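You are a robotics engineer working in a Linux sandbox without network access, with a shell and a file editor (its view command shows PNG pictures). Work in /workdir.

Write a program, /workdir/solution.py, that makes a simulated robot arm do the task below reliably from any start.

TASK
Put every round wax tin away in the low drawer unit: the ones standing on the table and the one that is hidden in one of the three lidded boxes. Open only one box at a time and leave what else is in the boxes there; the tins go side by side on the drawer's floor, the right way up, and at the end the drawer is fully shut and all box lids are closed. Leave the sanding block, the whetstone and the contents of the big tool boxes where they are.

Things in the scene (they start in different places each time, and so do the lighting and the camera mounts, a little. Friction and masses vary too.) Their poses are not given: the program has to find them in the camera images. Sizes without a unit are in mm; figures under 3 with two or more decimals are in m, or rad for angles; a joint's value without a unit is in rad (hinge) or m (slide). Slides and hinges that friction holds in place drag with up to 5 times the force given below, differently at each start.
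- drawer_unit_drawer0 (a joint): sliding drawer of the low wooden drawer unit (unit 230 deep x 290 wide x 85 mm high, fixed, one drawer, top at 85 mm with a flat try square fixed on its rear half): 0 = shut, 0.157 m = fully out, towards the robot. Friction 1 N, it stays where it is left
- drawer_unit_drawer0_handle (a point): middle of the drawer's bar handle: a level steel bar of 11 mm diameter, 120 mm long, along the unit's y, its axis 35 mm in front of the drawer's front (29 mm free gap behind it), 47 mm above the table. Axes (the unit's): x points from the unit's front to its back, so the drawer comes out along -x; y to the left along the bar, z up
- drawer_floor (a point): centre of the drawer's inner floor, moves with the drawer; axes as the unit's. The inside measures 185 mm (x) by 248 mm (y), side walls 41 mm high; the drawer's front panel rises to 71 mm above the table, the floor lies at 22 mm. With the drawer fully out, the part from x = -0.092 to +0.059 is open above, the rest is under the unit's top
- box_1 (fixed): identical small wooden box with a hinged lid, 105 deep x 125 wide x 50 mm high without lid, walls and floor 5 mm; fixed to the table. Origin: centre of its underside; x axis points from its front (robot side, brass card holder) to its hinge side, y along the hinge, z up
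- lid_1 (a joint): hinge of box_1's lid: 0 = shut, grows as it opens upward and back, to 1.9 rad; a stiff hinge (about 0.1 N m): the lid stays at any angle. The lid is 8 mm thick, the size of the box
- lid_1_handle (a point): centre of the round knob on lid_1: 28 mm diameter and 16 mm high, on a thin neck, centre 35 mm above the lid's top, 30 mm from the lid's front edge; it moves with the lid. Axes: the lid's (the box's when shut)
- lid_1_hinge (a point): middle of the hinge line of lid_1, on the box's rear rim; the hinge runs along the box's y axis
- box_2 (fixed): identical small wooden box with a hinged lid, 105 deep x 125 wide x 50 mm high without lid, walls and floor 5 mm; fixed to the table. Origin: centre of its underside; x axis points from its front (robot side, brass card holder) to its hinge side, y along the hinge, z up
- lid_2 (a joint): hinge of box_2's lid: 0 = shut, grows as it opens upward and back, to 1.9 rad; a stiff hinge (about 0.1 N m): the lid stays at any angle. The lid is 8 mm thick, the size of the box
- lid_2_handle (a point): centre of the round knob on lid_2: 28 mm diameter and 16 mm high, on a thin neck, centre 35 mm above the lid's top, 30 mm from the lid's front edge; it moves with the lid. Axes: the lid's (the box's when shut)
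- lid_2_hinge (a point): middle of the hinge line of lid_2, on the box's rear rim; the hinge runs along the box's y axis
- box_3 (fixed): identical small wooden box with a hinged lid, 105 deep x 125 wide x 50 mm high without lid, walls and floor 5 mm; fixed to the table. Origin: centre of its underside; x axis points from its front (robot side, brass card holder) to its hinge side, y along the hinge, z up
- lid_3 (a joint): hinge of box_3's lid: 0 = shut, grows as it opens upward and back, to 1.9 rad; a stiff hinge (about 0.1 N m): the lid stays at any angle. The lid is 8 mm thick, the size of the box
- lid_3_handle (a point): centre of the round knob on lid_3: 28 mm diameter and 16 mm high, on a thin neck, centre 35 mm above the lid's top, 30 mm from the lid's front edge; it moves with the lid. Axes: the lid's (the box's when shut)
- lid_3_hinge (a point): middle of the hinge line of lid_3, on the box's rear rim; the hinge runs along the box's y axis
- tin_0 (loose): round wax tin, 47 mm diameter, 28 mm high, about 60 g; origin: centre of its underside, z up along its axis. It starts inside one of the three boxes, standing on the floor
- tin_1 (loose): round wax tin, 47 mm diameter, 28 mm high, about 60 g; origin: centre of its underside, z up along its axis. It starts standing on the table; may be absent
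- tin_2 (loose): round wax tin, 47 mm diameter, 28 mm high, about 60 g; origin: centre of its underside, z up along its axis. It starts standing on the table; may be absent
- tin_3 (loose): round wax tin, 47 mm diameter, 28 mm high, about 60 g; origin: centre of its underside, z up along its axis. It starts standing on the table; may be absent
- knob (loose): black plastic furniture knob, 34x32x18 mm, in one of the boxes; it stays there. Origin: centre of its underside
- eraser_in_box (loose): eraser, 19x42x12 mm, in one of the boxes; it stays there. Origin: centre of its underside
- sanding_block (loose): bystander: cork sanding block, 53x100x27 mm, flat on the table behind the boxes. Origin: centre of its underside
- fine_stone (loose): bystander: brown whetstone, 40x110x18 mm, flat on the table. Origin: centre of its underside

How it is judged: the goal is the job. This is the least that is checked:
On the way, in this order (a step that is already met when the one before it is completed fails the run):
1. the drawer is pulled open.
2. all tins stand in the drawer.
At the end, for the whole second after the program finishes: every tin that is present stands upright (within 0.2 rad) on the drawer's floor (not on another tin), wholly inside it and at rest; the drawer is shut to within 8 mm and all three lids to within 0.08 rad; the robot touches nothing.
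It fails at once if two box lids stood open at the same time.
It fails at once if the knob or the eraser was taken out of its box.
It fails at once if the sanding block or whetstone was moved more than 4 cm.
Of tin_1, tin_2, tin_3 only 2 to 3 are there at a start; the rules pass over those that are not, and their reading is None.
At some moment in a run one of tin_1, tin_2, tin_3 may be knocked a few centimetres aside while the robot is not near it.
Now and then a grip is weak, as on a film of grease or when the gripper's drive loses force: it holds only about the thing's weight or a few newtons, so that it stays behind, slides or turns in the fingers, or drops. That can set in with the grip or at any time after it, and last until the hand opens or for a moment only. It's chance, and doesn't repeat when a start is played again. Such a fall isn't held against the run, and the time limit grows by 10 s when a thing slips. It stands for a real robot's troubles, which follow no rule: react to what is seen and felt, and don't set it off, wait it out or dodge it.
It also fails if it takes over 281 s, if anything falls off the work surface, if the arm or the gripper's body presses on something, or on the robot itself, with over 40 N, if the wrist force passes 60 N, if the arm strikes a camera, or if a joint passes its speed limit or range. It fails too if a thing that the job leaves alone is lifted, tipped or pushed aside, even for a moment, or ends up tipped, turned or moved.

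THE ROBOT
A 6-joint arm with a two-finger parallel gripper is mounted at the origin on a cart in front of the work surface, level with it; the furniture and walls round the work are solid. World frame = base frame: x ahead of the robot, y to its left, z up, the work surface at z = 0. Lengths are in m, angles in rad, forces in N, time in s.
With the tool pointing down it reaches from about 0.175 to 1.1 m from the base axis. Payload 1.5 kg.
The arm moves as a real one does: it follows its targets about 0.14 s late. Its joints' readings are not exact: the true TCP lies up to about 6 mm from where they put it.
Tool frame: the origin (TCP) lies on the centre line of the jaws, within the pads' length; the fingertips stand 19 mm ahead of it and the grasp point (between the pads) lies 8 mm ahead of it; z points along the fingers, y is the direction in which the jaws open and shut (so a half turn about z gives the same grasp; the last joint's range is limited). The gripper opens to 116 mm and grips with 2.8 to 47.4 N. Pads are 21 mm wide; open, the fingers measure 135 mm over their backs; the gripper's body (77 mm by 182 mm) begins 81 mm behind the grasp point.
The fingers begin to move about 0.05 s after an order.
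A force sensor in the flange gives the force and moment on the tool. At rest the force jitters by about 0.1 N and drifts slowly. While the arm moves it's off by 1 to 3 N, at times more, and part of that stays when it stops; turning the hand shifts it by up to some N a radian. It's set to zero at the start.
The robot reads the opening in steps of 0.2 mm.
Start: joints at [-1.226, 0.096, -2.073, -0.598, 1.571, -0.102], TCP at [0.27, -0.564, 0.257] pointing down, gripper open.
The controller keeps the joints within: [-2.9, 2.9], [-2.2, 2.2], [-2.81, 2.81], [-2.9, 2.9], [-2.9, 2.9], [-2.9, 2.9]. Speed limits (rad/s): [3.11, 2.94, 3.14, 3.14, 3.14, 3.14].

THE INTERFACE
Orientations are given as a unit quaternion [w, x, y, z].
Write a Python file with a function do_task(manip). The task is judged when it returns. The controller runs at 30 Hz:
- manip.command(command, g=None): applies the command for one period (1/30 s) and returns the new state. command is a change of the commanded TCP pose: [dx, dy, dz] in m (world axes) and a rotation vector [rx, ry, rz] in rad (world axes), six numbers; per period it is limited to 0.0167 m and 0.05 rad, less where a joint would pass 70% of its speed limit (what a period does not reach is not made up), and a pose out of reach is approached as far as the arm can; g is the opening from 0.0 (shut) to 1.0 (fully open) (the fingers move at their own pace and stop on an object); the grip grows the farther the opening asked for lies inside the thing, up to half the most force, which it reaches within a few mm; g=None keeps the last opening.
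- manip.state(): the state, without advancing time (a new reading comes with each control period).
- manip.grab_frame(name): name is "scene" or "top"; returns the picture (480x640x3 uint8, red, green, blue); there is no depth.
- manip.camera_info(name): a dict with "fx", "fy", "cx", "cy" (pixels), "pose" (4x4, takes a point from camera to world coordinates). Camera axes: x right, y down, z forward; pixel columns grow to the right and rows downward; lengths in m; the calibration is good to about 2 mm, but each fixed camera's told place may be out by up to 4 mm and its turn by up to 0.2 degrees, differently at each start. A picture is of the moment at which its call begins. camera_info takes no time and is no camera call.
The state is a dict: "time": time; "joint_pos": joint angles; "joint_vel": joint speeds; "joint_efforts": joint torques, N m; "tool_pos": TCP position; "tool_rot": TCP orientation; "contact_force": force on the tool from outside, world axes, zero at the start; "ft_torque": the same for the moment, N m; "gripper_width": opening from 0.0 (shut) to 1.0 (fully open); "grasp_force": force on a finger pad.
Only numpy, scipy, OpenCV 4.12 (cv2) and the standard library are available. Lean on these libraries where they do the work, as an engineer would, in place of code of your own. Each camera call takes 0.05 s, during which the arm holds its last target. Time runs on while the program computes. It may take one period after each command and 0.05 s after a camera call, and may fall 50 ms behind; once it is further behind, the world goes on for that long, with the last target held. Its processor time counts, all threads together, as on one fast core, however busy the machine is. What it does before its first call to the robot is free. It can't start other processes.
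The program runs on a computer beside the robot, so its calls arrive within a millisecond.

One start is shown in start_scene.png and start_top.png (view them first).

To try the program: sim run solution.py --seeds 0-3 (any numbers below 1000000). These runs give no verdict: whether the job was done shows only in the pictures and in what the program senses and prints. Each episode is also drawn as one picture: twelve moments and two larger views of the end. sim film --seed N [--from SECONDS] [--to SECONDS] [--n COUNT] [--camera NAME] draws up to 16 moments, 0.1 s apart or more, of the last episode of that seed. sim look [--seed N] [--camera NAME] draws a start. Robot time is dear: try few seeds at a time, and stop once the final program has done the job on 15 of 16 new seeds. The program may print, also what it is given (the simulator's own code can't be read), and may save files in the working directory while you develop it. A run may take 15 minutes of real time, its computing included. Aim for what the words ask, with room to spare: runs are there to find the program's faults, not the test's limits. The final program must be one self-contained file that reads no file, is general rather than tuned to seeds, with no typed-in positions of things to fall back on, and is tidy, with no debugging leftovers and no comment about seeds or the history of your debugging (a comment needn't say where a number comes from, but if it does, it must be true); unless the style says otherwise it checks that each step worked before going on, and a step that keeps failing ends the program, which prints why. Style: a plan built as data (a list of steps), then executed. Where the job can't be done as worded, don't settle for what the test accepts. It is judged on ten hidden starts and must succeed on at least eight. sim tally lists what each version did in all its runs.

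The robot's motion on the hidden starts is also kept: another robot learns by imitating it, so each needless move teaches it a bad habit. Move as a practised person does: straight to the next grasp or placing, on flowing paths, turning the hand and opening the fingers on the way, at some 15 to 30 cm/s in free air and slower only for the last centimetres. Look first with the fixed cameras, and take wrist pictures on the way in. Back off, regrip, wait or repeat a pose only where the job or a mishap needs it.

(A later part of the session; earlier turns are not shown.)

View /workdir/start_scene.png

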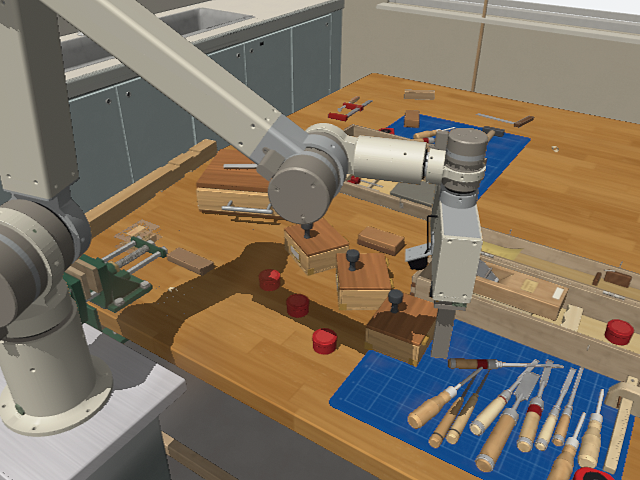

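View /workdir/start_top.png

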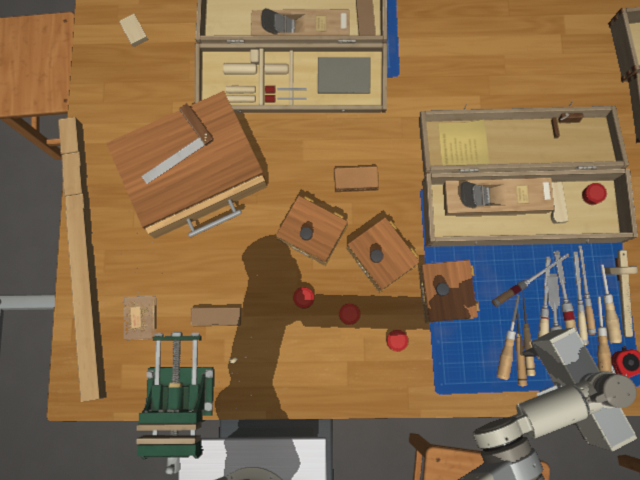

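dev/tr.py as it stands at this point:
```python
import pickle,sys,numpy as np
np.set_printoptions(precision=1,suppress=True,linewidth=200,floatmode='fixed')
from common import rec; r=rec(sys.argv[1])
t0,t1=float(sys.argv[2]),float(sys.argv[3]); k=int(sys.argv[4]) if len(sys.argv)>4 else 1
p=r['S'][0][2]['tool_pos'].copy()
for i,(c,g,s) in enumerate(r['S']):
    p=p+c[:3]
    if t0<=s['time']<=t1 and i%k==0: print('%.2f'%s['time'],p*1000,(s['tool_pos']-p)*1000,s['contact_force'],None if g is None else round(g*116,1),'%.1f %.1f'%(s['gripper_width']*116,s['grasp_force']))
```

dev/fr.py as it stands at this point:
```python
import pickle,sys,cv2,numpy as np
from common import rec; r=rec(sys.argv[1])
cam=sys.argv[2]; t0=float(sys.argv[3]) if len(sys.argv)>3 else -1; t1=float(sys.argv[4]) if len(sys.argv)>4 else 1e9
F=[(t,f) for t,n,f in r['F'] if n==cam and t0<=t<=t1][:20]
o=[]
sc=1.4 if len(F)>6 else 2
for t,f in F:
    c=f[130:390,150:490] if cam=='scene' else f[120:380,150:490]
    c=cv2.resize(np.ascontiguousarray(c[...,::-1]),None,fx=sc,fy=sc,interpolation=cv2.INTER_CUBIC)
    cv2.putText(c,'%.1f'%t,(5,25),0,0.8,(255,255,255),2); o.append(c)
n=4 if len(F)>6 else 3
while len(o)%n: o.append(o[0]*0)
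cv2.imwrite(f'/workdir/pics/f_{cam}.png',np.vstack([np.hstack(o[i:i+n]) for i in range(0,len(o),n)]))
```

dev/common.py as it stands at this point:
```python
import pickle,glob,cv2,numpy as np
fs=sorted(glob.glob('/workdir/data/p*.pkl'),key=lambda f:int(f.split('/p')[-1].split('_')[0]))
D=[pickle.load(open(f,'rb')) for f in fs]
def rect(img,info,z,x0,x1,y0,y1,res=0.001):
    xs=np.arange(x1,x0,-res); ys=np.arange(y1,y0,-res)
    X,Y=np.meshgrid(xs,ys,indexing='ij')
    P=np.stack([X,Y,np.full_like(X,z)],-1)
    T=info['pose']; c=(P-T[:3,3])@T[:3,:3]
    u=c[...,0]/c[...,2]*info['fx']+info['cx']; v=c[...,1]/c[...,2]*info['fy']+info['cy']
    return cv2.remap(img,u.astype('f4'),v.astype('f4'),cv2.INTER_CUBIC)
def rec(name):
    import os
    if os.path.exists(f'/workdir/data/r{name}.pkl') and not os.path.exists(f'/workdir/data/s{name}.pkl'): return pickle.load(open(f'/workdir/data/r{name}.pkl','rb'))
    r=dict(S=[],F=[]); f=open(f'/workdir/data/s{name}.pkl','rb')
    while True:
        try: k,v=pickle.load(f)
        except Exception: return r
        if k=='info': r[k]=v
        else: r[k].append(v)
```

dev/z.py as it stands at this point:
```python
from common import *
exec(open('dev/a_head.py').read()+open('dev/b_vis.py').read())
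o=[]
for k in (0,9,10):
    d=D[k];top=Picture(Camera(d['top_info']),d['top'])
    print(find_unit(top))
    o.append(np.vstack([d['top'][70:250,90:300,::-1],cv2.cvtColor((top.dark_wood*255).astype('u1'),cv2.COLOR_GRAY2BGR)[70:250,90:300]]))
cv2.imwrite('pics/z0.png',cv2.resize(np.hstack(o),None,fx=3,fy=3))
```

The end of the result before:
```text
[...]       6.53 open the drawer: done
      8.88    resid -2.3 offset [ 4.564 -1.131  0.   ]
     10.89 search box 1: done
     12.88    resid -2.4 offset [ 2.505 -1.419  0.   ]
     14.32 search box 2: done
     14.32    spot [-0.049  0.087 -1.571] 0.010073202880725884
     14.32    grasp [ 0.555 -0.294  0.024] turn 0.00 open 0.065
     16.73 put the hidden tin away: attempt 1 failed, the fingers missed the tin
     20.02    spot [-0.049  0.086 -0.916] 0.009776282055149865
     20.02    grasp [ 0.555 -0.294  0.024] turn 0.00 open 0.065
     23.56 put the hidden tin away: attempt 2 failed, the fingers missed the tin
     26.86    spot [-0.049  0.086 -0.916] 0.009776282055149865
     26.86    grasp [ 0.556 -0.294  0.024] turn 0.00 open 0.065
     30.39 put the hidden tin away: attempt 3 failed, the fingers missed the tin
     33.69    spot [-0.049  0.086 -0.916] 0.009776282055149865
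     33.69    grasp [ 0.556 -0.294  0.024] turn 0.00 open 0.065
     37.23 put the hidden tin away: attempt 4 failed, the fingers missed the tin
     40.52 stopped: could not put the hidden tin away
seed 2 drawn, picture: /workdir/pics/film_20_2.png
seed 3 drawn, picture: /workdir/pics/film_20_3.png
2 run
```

```bash
cd /workdir; python3 dev/tr.py 97344 15.9 16.9; echo; python3 dev/tr.py 02005 20.5 21.7 2; echo; python3 dev/tr.py 02005 24.3 25.5;  echo; python3 dev/tr.py 02005 42.5 45 2; echo; python3 dev/tr.py 97344 5 6.5 2; python3 dev/fr.py 97344 top 14 21
```

View /workdir/pics/f_top.png

View /workdir/pics/film_20_2.png

```text
15.93 [ 557.7 -295.4   57.0] [ 1.9 -6.6 24.1] [ 0.0 -0.6 -1.0] 65.0 65.0 0.0
15.96 [ 557.7 -295.4   54.7] [ 1.7 -6.5 20.7] [ 0.1 -0.3 -1.0] 65.0 65.0 0.0
15.99 [ 557.7 -295.4   52.4] [ 1.6 -6.5 18.3] [ 0.2 -0.5 -1.6] 65.0 65.0 0.0
16.02 [ 557.7 -295.4   50.1] [ 1.6 -6.4 16.7] [-0.6 -0.7 -1.2] 65.0 65.0 0.0
16.06 [ 557.7 -295.4   47.8] [ 1.7 -6.4 15.9] [-0.9 -0.3 -1.0] 65.0 65.0 0.0
16.09 [ 557.7 -295.4   45.5] [ 1.8 -6.0 15.3] [-0.9 -0.2 -0.9] 65.0 65.0 0.0
16.12 [ 557.7 -295.4   43.2] [ 1.8 -5.6 14.9] [-0.4 -0.4 -0.3] 65.0 65.0 0.0
16.16 [ 557.7 -295.4   40.8] [ 1.7 -5.0 14.5] [-0.2  0.2 -0.4] 65.0 65.0 0.0
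16.19 [ 557.7 -295.4   38.5] [ 1.5 -4.3 14.1] [-0.0 -0.5 -0.1] 65.0 65.0 0.0
16.23 [ 557.7 -295.4   36.2] [ 1.4 -3.7 13.7] [ 0.2 -0.3  0.5] 65.0 65.0 0.0
16.26 [ 557.7 -295.4   34.0] [ 1.3 -3.1 13.2] [-0.0  0.1  0.8] 65.0 65.0 0.0
16.29 [ 557.7 -295.4   32.6] [ 1.2 -2.6 11.8] [-0.3 -0.2  0.5] 65.0 65.0 0.0
16.32 [ 557.7 -295.4   32.0] [ 1.0 -2.1  9.8] [-0.3 -0.2 -0.3] 65.0 65.0 0.0
16.36 [ 557.7 -295.4   32.0] [ 0.8 -1.7  7.2] [-0.4 -0.6 -0.2] 46.2 65.0 0.0
16.39 [ 557.7 -295.4   32.0] [ 0.5 -1.3  5.0] [-0.6 -0.4 -0.0] 46.2 64.5 0.0
16.43 [ 557.7 -295.4   32.0] [ 0.3 -1.0  3.2] [-0.9 -0.3 -0.6] 46.2 62.2 0.0
16.46 [ 557.7 -295.4   32.0] [ 0.1 -0.7  2.0] [-0.4 -0.1 -0.4] 46.2 58.8 0.0
16.49 [ 557.7 -295.4   32.0] [ 0.0 -0.6  1.3] [-0.4 -0.1 -0.5] 46.2 54.9 0.0
16.52 [ 557.7 -295.4   32.0] [ 0.1 -0.5  1.0] [-0.3 -0.1 -0.4] 46.2 50.9 0.0
16.56 [ 557.7 -295.4   32.0] [ 0.2 -0.5  1.0] [-0.5 -0.0 -0.3] 46.2 48.6 0.0
16.59 [ 557.7 -295.4   32.0] [ 0.3 -0.5  1.1] [-0.4  0.1  0.0] 46.2 47.4 0.0
16.62 [ 557.7 -295.4   32.0] [ 0.4 -0.5  1.2] [-0.4 -0.0 -0.1] 46.2 46.8 0.1
16.66 [ 557.7 -295.4   32.0] [ 0.4 -0.6  1.2] [-0.5 -0.0 -0.2] 46.2 46.5 0.0
16.69 [ 557.7 -295.4   32.0] [ 0.4 -0.6  1.2] [-0.5 -0.2 -0.5] 46.2 46.3 0.1
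16.73 [ 557.7 -295.4   32.0] [ 0.4 -0.6  1.2] [-0.5 -0.1 -0.3] 46.2 46.3 0.1
16.76 [ 557.7 -295.4   32.0] [ 0.4 -0.6  1.2] [-0.3  0.0 -0.2] 68.3 46.2 0.1
16.79 [ 557.7 -295.4   32.0] [ 0.4 -0.6  1.2] [-0.5  0.0 -0.2] 68.3 46.7 0.0
16.82 [ 557.7 -295.4   32.0] [ 0.5 -0.6  1.3] [-0.3 -0.1 -0.3] 68.3 49.1 0.0
16.86 [ 557.7 -295.4   32.0] [ 0.5 -0.6  1.3] [-0.5 -0.0 -0.2] 68.3 52.5 0.0
16.89 [ 557.7 -295.4   32.7] [ 0.5 -0.6  0.6] [-0.8  0.0 -0.4] None 56.2 0.0

20.52 [ 448.8 -428.4   93.2] [ 0.9 -8.1 46.9] [-1.1 -0.4 -0.6] 69.0 69.1 0.0
20.58 [ 448.8 -428.4   78.0] [ 0.7 -7.9 42.9] [-0.1 -0.3 -1.2] 69.0 69.1 0.0
20.65 [ 448.8 -428.4   66.7] [ 0.5 -7.6 36.0] [-0.3  0.7 -0.0] 69.0 69.1 0.0
20.72 [ 448.8 -428.4   59.3] [ 0.1 -7.2 27.6] [ 0.2  0.1 -0.8] 69.0 69.1 0.0
20.78 [ 448.8 -428.4   54.6] [-0.2 -6.8 20.1] [-0.2 -0.1 -0.8] 69.0 69.1 0.0
20.85 [ 448.8 -428.4   50.0] [-0.3 -6.7 16.3] [-0.4 -0.8 -0.3] 69.0 69.1 0.0
20.92 [ 448.8 -428.4   45.4] [ 0.0 -6.4 15.0] [-0.2 -0.6  0.6] 69.0 69.1 0.0
20.98 [ 448.8 -428.4   40.8] [ 0.2 -5.3 14.3] [ 0.2 -0.8  0.2] 69.0 69.1 0.0
21.05 [ 448.8 -428.4   36.2] [ 0.4 -3.9 13.5] [-0.3  0.2  0.8] 69.0 69.1 0.0
21.12 [ 448.8 -428.4   32.6] [ 0.5 -2.8 11.7] [-0.5 -0.5  0.7] 69.0 69.1 0.0
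21.18 [ 448.8 -428.4   32.0] [ 0.4 -1.8  7.1] [-0.9 -0.5  0.2] 46.2 69.1 0.0
21.25 [ 448.8 -428.4   32.0] [ 0.1 -1.0  3.2] [-0.7 -0.2 -0.4] 46.2 66.2 0.0
21.32 [ 448.8 -428.4   32.0] [-0.0 -0.5  1.3] [-0.4 -0.3  0.1] 46.2 59.0 0.0
21.38 [ 448.8 -428.4   32.0] [ 0.1 -0.5  1.0] [-0.1 -0.4 -0.1] 46.2 50.8 0.0
21.45 [ 448.8 -428.4   32.0] [ 0.3 -0.6  1.2] [-0.5 -0.7  0.2] 46.2 47.4 0.0
21.52 [ 448.8 -428.4   32.0] [ 0.4 -0.6  1.2] [-0.3 -0.7 -0.1] 46.2 46.5 0.4
21.58 [ 448.8 -428.4   32.7] [ 0.3 -0.6  0.5] [-0.6 -0.6 -0.2] None 46.3 1.9
21.65 [ 448.8 -428.4   36.4] [ 0.4 -0.6 -3.2] [-0.6 -0.7 -0.2] None 46.3 2.3

24.32 [561.1 137.8 115.0] [-13.1 -34.7   6.2] [-0.4 -1.2 -1.0] None 46.3 2.4
24.35 [562.1 143.0 111.2] [-12.3 -31.3   8.9] [-1.0 -0.9 -0.2] None 46.3 2.4
24.38 [562.8 146.7 106.8] [-11.1 -26.8  11.8] [-0.7  0.0 -0.2] None 46.3 2.4
24.42 [563.3 149.0 101.8] [ -9.8 -21.7  14.9] [-0.6 -0.2 -0.1] None 46.3 2.4
24.45 [563.5 150.1  95.9] [ -8.4 -16.3  18.2] [-0.1  0.2 -0.1] None 46.3 2.4
24.48 [563.5 150.2  89.3] [ -7.1 -11.1  21.4] [-0.0  0.5  1.0] None 46.3 2.4
24.52 [563.5 150.2  83.5] [-6.2 -7.0 23.1] [-0.2  0.1  0.4] None 46.3 2.4
24.55 [563.5 150.2  78.6] [-5.5 -4.2 23.2] [ 0.7 -0.0  0.6] None 46.3 2.4
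24.58 [563.5 150.2  74.8] [-5.3 -2.3 21.6] [ 0.2 -0.3 -0.5] None 46.3 2.4
24.62 [563.5 150.2  71.9] [-5.5 -1.3 18.8] [ 0.0 -0.0 -1.5] None 46.3 2.4
24.65 [563.5 150.2  69.6] [-5.7 -0.8 15.7] [ 0.6 -0.8 -1.2] None 46.3 2.4
24.68 [563.5 150.2  67.3] [-5.9 -0.6 13.1] [-0.1 -0.3 -1.9] None 46.3 2.4
24.72 [563.5 150.2  65.0] [-5.9 -0.5 11.2] [-0.4 -0.9 -1.8] None 46.3 2.4
24.75 [563.5 150.2  62.6] [-5.8 -0.5 10.0] [-0.5 -0.3 -1.4] None 46.3 2.4
24.78 [563.5 150.2  60.3] [-5.6 -0.5  9.3] [-0.2 -0.2 -1.0] None 46.3 2.4
24.82 [563.5 150.2  58.0] [-5.2 -0.4  9.1] [-0.6  0.0 -1.0] None 46.3 2.4
24.85 [563.5 150.2  55.7] [-4.5 -0.3  9.2] [-0.3 -0.2 -0.8] None 46.3 2.4
24.88 [563.5 150.2  53.4] [-3.7 -0.2  9.5] [-0.1  0.1 -0.4] None 46.3 2.4
24.92 [563.5 150.2  51.2] [-2.9 -0.1  9.8] [-0.0 -0.2 -1.0] None 46.3 2.4
24.95 [563.5 150.2  49.8] [-2.1  0.0  9.2] [ 0.4  0.4 -0.6] None 46.3 2.4
24.98 [563.5 150.2  49.2] [-1.5  0.1  7.8] [-0.1 -0.0 -0.5] None 46.3 2.4
25.02 [563.5 150.2  49.2] [-1.2  0.2  5.8] [-0.0  0.3 -0.8] None 46.3 2.4
25.05 [563.5 150.2  49.2] [-1.0  0.2  4.0] [-0.4 -0.2 -1.4] None 46.3 2.4
25.08 [563.5 150.2  49.2] [-1.1  0.2  2.5] [-0.0 -0.4 -1.3] None 46.3 2.4
25.12 [563.5 150.2  49.2] [-1.1  0.2  1.4] [-0.1 -0.2 -1.1] None 46.3 2.4
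25.15 [563.5 150.2  49.2] [-1.1  0.2  0.8] [-1.1 -0.4  0.8] None 46.3 2.4
25.18 [562.4 150.4  50.0] [ 0.3  0.1 -0.1] [-0.8 -0.3  2.0] None 46.3 2.4
25.22 [562.4 150.4  50.0] [0.5 0.1 0.1] [ 0.2 -0.1 -0.5] 57.0 46.3 2.3
25.25 [562.4 150.4  50.0] [0.5 0.1 0.1] [-0.4 -0.4 -0.4] 57.0 46.7 0.0
25.28 [562.4 150.4  50.0] [0.5 0.1 0.1] [-0.1 -0.4  0.3] 57.0 49.1 0.0
25.32 [562.4 150.4  50.0] [0.5 0.1 0.1] [-0.4 -0.4 -0.2] 57.0 52.5 0.0
25.35 [562.4 150.4  50.7] [ 0.5  0.1 -0.6] [-0.4 -0.4 -0.3] None 54.7 0.0
25.38 [562.4 150.4  52.0] [ 0.5  0.1 -1.9] [-0.1 -0.4  0.1] None 55.9 0.0
25.42 [562.4 150.4  54.5] [ 0.5  0.0 -4.4] [-0.2 -0.4 -0.2] None 56.4 0.0
25.45 [562.4 150.4  58.0] [ 0.6 -0.0 -7.7] [-0.6 -0.3 -1.1] None 56.8 0.0
25.48 [562.4 150.4  62.5] [  1.0   0.0 -11.3] [-0.8 -0.5 -0.5] None 56.9 0.0

42.53 [400.4  44.1  52.6] [ 5.9 -1.0 14.0] [ 0.1 -0.1  0.6] 55.0 55.1 0.0
42.65 [401.1  44.3  52.0] [ 4.4 -1.2  7.0] [ 0.1 -1.2 -0.1] None 55.1 0.0
42.72 [404.7  45.2  52.0] [-0.9 -2.0  3.8] [-0.7 -0.4 -0.2] None 55.1 0.0
42.78 [412.3  47.2  52.0] [-9.4 -3.4  2.0] [-0.2 -0.5  0.2] None 55.1 0.0
42.85 [422.4  49.9  52.0] [-19.3  -4.7   0.3] [-1.6 -0.7 -0.3] None 55.1 0.0
42.92 [432.6  52.6  52.0] [-23.0  -5.4   0.4] [-0.6 -0.6  0.1] None 55.1 0.0
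42.98 [442.8  55.2  52.0] [-23.3  -5.7   0.4] [-7.4  0.2  0.5] None 54.9 2.4
43.05 [453.0  57.9  52.0] [-22.8  -5.6   0.4] [-5.4  0.4  1.4] None 54.9 2.8
43.12 [463.2  60.6  52.0] [-22.5  -5.5   0.4] [-6.0  0.4  3.6] None 54.9 2.6
43.18 [473.4  63.3  52.0] [-22.4  -5.5   0.5] [-5.7 -0.5  4.4] None 54.9 2.8
43.25 [483.6  66.0  52.0] [-22.4  -5.5   0.5] [-6.2  0.2  4.4] None 54.9 2.7
43.32 [493.8  68.6  52.0] [-22.3  -5.4   0.6] [-6.3  0.5  4.4] None 54.9 2.7
43.38 [504.1  71.3  52.0] [-22.2  -5.4   0.6] [-5.8  0.7  4.0] None 54.9 2.7
43.45 [514.3  74.0  52.0] [-22.2  -5.3   0.7] [-6.3  1.7  4.5] None 54.9 2.7
43.52 [524.5  76.7  52.0] [-22.1  -5.3   0.7] [-6.7  1.0  5.6] None 54.9 2.7
43.58 [533.1  78.9  52.0] [-20.4  -4.9   0.8] [-2.2  0.3  0.7] None 54.9 0.9
43.65 [537.8  80.2  52.0] [-15.4  -3.6   0.8] [-5.8  0.7  3.5] None 54.9 2.8
43.72 [540.2  80.8  52.0] [-9.7 -2.2  0.8] [-6.0  0.0  4.4] None 54.9 3.2
43.78 [542.5  81.4  52.0] [-6.5 -1.4  0.7] [-4.5  0.8  3.3] None 54.9 2.2
43.85 [544.7  82.0  52.0] [-5.4 -1.1  0.8] [-5.5  1.4  3.6] None 54.9 2.4
43.92 [546.9  82.6  52.0] [-5.3 -1.1  0.8] [-5.5  1.6  3.6] None 54.9 2.5
43.98 [549.2  83.2  52.0] [-5.3 -1.1  0.8] [-5.9  1.4  4.1] None 54.9 2.5
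44.05 [551.4  83.7  52.0] [-5.4 -1.1  0.8] [-5.9  1.6  4.0] None 54.9 2.5
44.12 [553.6  84.3  52.0] [-5.4 -1.1  0.8] [-5.7  1.2  4.1] None 54.9 2.5
44.18 [555.3  84.8  52.0] [-4.8 -0.9  0.8] [-5.9  1.4  4.0] None 54.9 2.5
44.25 [556.1  85.0  52.0] [-3.5 -0.6  0.9] [-6.0  2.2  3.8] None 54.9 2.4
44.32 [557.0  85.2  52.0] [-2.7 -0.4  0.9] [-6.0  2.0  4.0] None 54.9 2.4
44.38 [557.8  85.4  52.0] [-2.4 -0.3  0.9] [-5.8  2.0  3.9] None 54.9 2.4
44.45 [558.6  85.6  52.0] [-2.3 -0.3  0.9] [-6.2  1.9  4.2] None 54.9 2.4
44.52 [559.4  85.9  52.0] [-2.3 -0.3  0.9] [-6.4  1.5  4.1] None 54.9 2.4
44.58 [560.3  86.1  52.0] [-2.3 -0.3  0.9] [-6.4  1.9  4.1] None 54.9 2.4
44.65 [561.1  86.3  52.0] [-2.3 -0.3  0.9] [-6.1  2.0  4.0] None 54.9 2.4
44.72 [561.9  86.5  52.0] [-2.3 -0.3  0.9] [-5.6  2.0  4.1] None 54.9 2.4
44.78 [562.8  86.7  52.0] [-2.4 -0.3  0.9] [-9.4  1.4  6.6] None 54.9 4.6
44.85 [560.5  86.5  52.8] [ 0.1  0.0 -0.0] [-22.1  -2.3  22.1] None 54.9 11.0
44.92 [559.0  86.1  54.0] [ 1.6  0.4 -1.2] [-21.3  -2.7  21.8] None 54.7 10.7
44.98 [554.5  84.9  57.7] [ 6.1  1.6 -4.9] [-18.1  -2.5  16.2] None 54.7 9.1

5.01 [533.0  55.6  51.0] [17.0  6.7  0.6] [ 1.8  4.9 -1.3] None 10.6 18.2
5.08 [530.8  54.8  51.0] [11.4  4.6  0.5] [ 2.3  4.2 -1.3] None 10.6 18.2
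5.14 [528.6  54.0  51.0] [8.8 3.6 0.5] [ 1.3  5.6 -1.8] None 10.6 18.2
5.21 [526.4  53.2  51.0] [8.1 3.3 0.5] [ 1.0  6.2 -2.7] None 10.6 18.2
5.28 [524.3  52.4  51.0] [8.0 3.2 0.5] [ 1.6  6.8 -2.8] None 10.6 18.2
5.34 [522.1  51.6  51.0] [8.0 3.3 0.5] [ 1.4  6.6 -2.5] None 10.6 18.2
5.41 [519.9  50.7  51.0] [8.0 3.3 0.4] [ 1.7  6.4 -2.5] None 10.6 18.2
5.47 [518.2  50.1  51.0] [7.6 3.1 0.4] [ 1.5  6.4 -3.0] None 10.6 18.2
5.54 [517.4  49.8  51.0] [6.3 2.6 0.4] [ 1.9  6.1 -2.8] None 10.6 18.2
5.61 [516.6  49.5  51.0] [5.5 2.3 0.4] [ 1.7  6.1 -2.3] None 10.6 18.2
5.67 [515.8  49.2  51.0] [5.1 2.2 0.4] [ 2.0  6.1 -2.3] None 10.6 18.2
5.74 [515.0  48.9  51.0] [5.1 2.1 0.4] [ 1.7  6.7 -2.3] None 10.6 18.2
5.81 [514.2  48.6  51.0] [5.1 2.1 0.4] [ 1.7  6.3 -2.4] None 10.6 18.2
5.88 [513.4  48.3  51.0] [5.1 2.1 0.4] [ 1.7  6.7 -2.8] None 10.6 18.2
5.94 [512.6  48.0  51.0] [5.1 2.1 0.4] [ 1.7  6.6 -2.9] None 10.6 18.2
6.01 [511.8  47.7  51.0] [5.1 2.1 0.4] [ 1.3  6.5 -2.9] None 10.6 18.2
6.08 [511.0  47.4  51.0] [5.0 2.1 0.4] [ 1.6  6.3 -2.5] None 10.6 18.2
6.14 [510.2  47.1  51.0] [5.0 2.1 0.4] [ 1.6  6.4 -2.9] None 10.6 18.2
6.21 [509.4  46.8  51.0] [5.0 2.1 0.3] [ 1.4  6.1 -2.4] None 10.6 18.2
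6.28 [508.6  46.5  51.0] [5.1 2.2 0.4] [ 5.4  7.1 -7.0] None 10.6 18.1
6.34 [513.5  48.6  51.5] [-0.1 -0.0  0.0] [ 15.6   8.7 -20.1] None 10.6 18.2
6.46 [513.5  48.6  51.5] [-0.1 -0.1  0.0] [ 5.0  6.3 -4.8] 31.0 11.1 3.0
```

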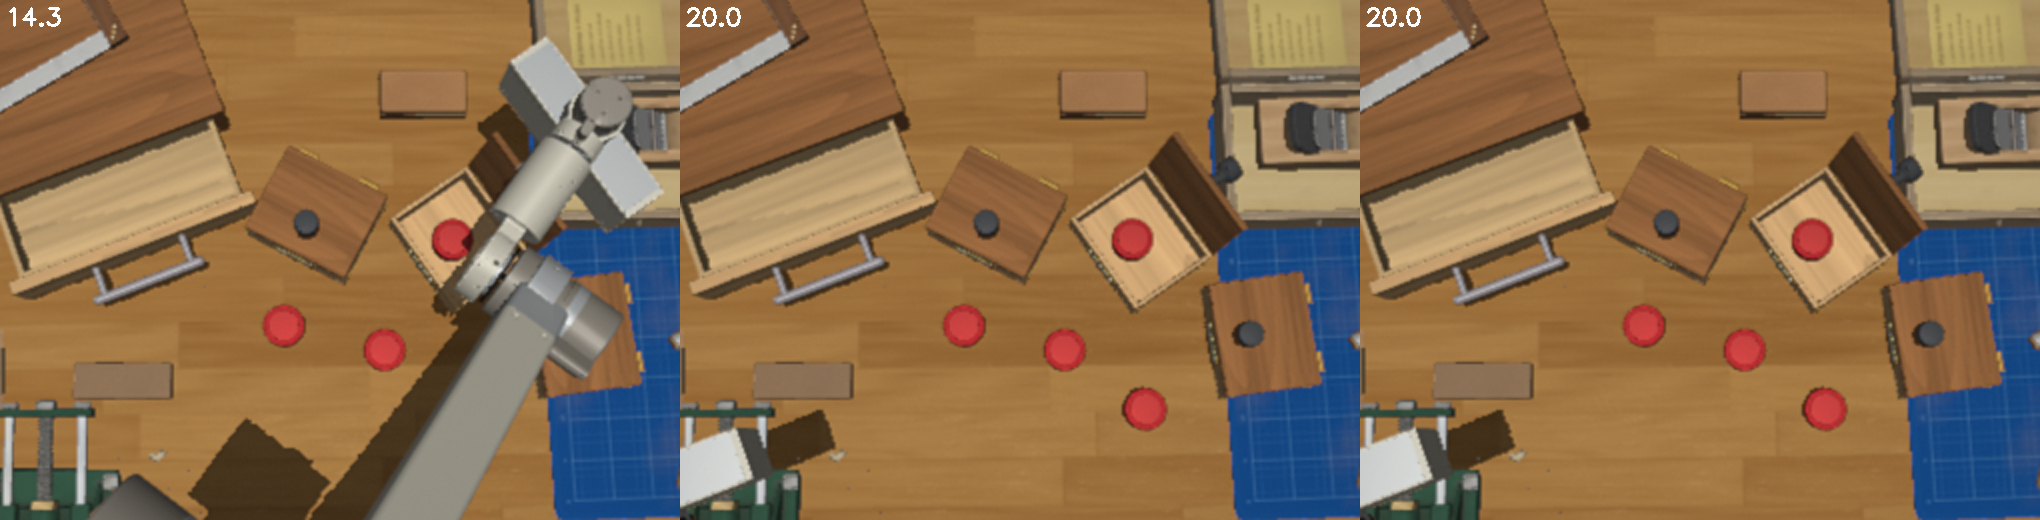

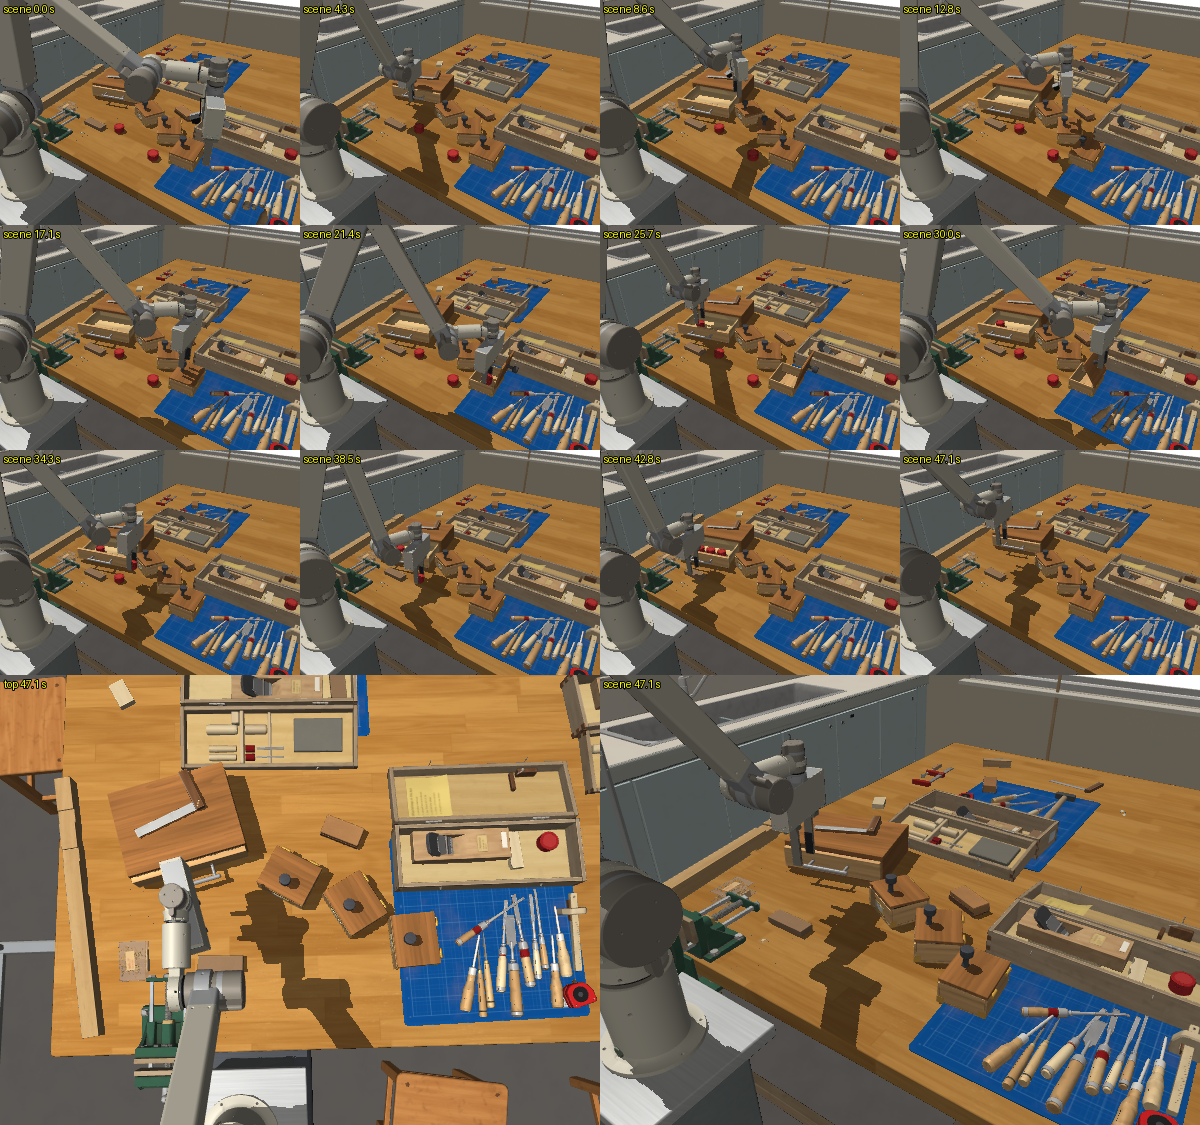

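```bash
cd /workdir; cat > dev/kin.py <<'E'
from common import *
from scipy.optimize import least_squares
from scipy.spatial.transform import Rotation as R
np.set_printoptions(precision=4,suppress=True,linewidth=200)
r=rec('02005'); S=r['S']
Q=np.array([s['joint_pos'] for c,g,s in S]); P=np.array([s['tool_pos'] for c,g,s in S]); T=np.array([s['time'] for c,g,s in S])
RR=R.from_quat([s['tool_rot'] for c,g,s in S],scalar_first=True)
def fk(q,p):
    q=np.atleast_2d(q); a1=q[:,1]; a2=q[:,1]-q[:,2]; a3=a2+q[:,3]
    Rz=R.from_euler('z',q[:,0]); R3=Rz*R.from_euler('y',a3-np.pi/2)
    R5=R3*R.from_euler('x',p[7]*(q[:,4]-np.pi/2)); R6=R5*R.from_euler('z',-q[:,5])*R.from_euler('x',np.pi)
    v=np.stack([p[1]*np.sin(a1)+p[2]*np.sin(a2)+p[3]*np.sin(a3)+p[6],0*a1+p[4],p[0]+p[1]*np.cos(a1)+p[2]*np.cos(a2)+p[3]*np.cos(a3)],-1)
    return Rz.apply(v)+R5.apply([0,0,-p[5]]),R6
for sg in(1,-1):
    f=least_squares(lambda p:(fk(Q,[*p,sg])[0]-P).ravel(),[0.2,0.5,0.5,0.15,0.06,0.25,0]); p=[*f.x,sg]
    e=(fk(Q,p)[1]*RR.inv()).magnitude().max(); print(f.x,np.abs(f.fun).max(),e)
    if e<0.003: break
pos=P[0].copy(); rot=RR[0]; q=Q[0].copy(); QC=[]
for c,g,s in S:
    pos=pos+c[:3]; rot=R.from_rotvec(c[3:])*rot
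    for _ in range(2):
        qs=q+np.vstack([np.zeros(6),np.eye(6)*1e-5]); pp,rr=fk(qs,p); res=np.hstack([pp-pos,(rr*rot.inv()).as_rotvec()])
        q=q-np.linalg.solve((res[1:]-res[0]).T/1e-5,res[0])
    QC.append(q)
QC=np.array(QC); pickle.dump((T,Q,QC,p),open('data/kin.pk','wb'))
im=np.full((1200,1900,3),255,'u1')
t0,t1=19,31; m=(T>t0)&(T<t1); x=((T[m]-t0)/(t1-t0)*1900).astype(int)
for j in range(6):
    ref=np.mean([np.interp(T-d,T,QC[:,j]) for d in np.linspace(0.06,0.2,9)],0); e=Q[:,j]-ref; v=np.gradient(QC[:,j],T)
    y0=100+200*j; cv2.line(im,(0,y0),(1900,y0),(0,0,0))
    cv2.polylines(im,[np.column_stack([x,(y0-e[m]*5000).astype(int)])],False,(0,0,255),2)
    cv2.polylines(im,[np.column_stack([x,(y0-v[m]*100).astype(int)])],False,(255,0,0),1)
for t in range(t0,t1): cv2.putText(im,str(t),(int((t-t0)/(t1-t0)*1900),15),0,0.5,(0,0,0))
cv2.imwrite('pics/z0.png',im)
E
python3 dev/kin.py
```

View /workdir/pics/z0.png

```text
[0.287  0.4728 0.4937 0.1685 0.0639 0.2223 0.    ] 1.3944859156289624e-11 7.299659597202415e-16
```

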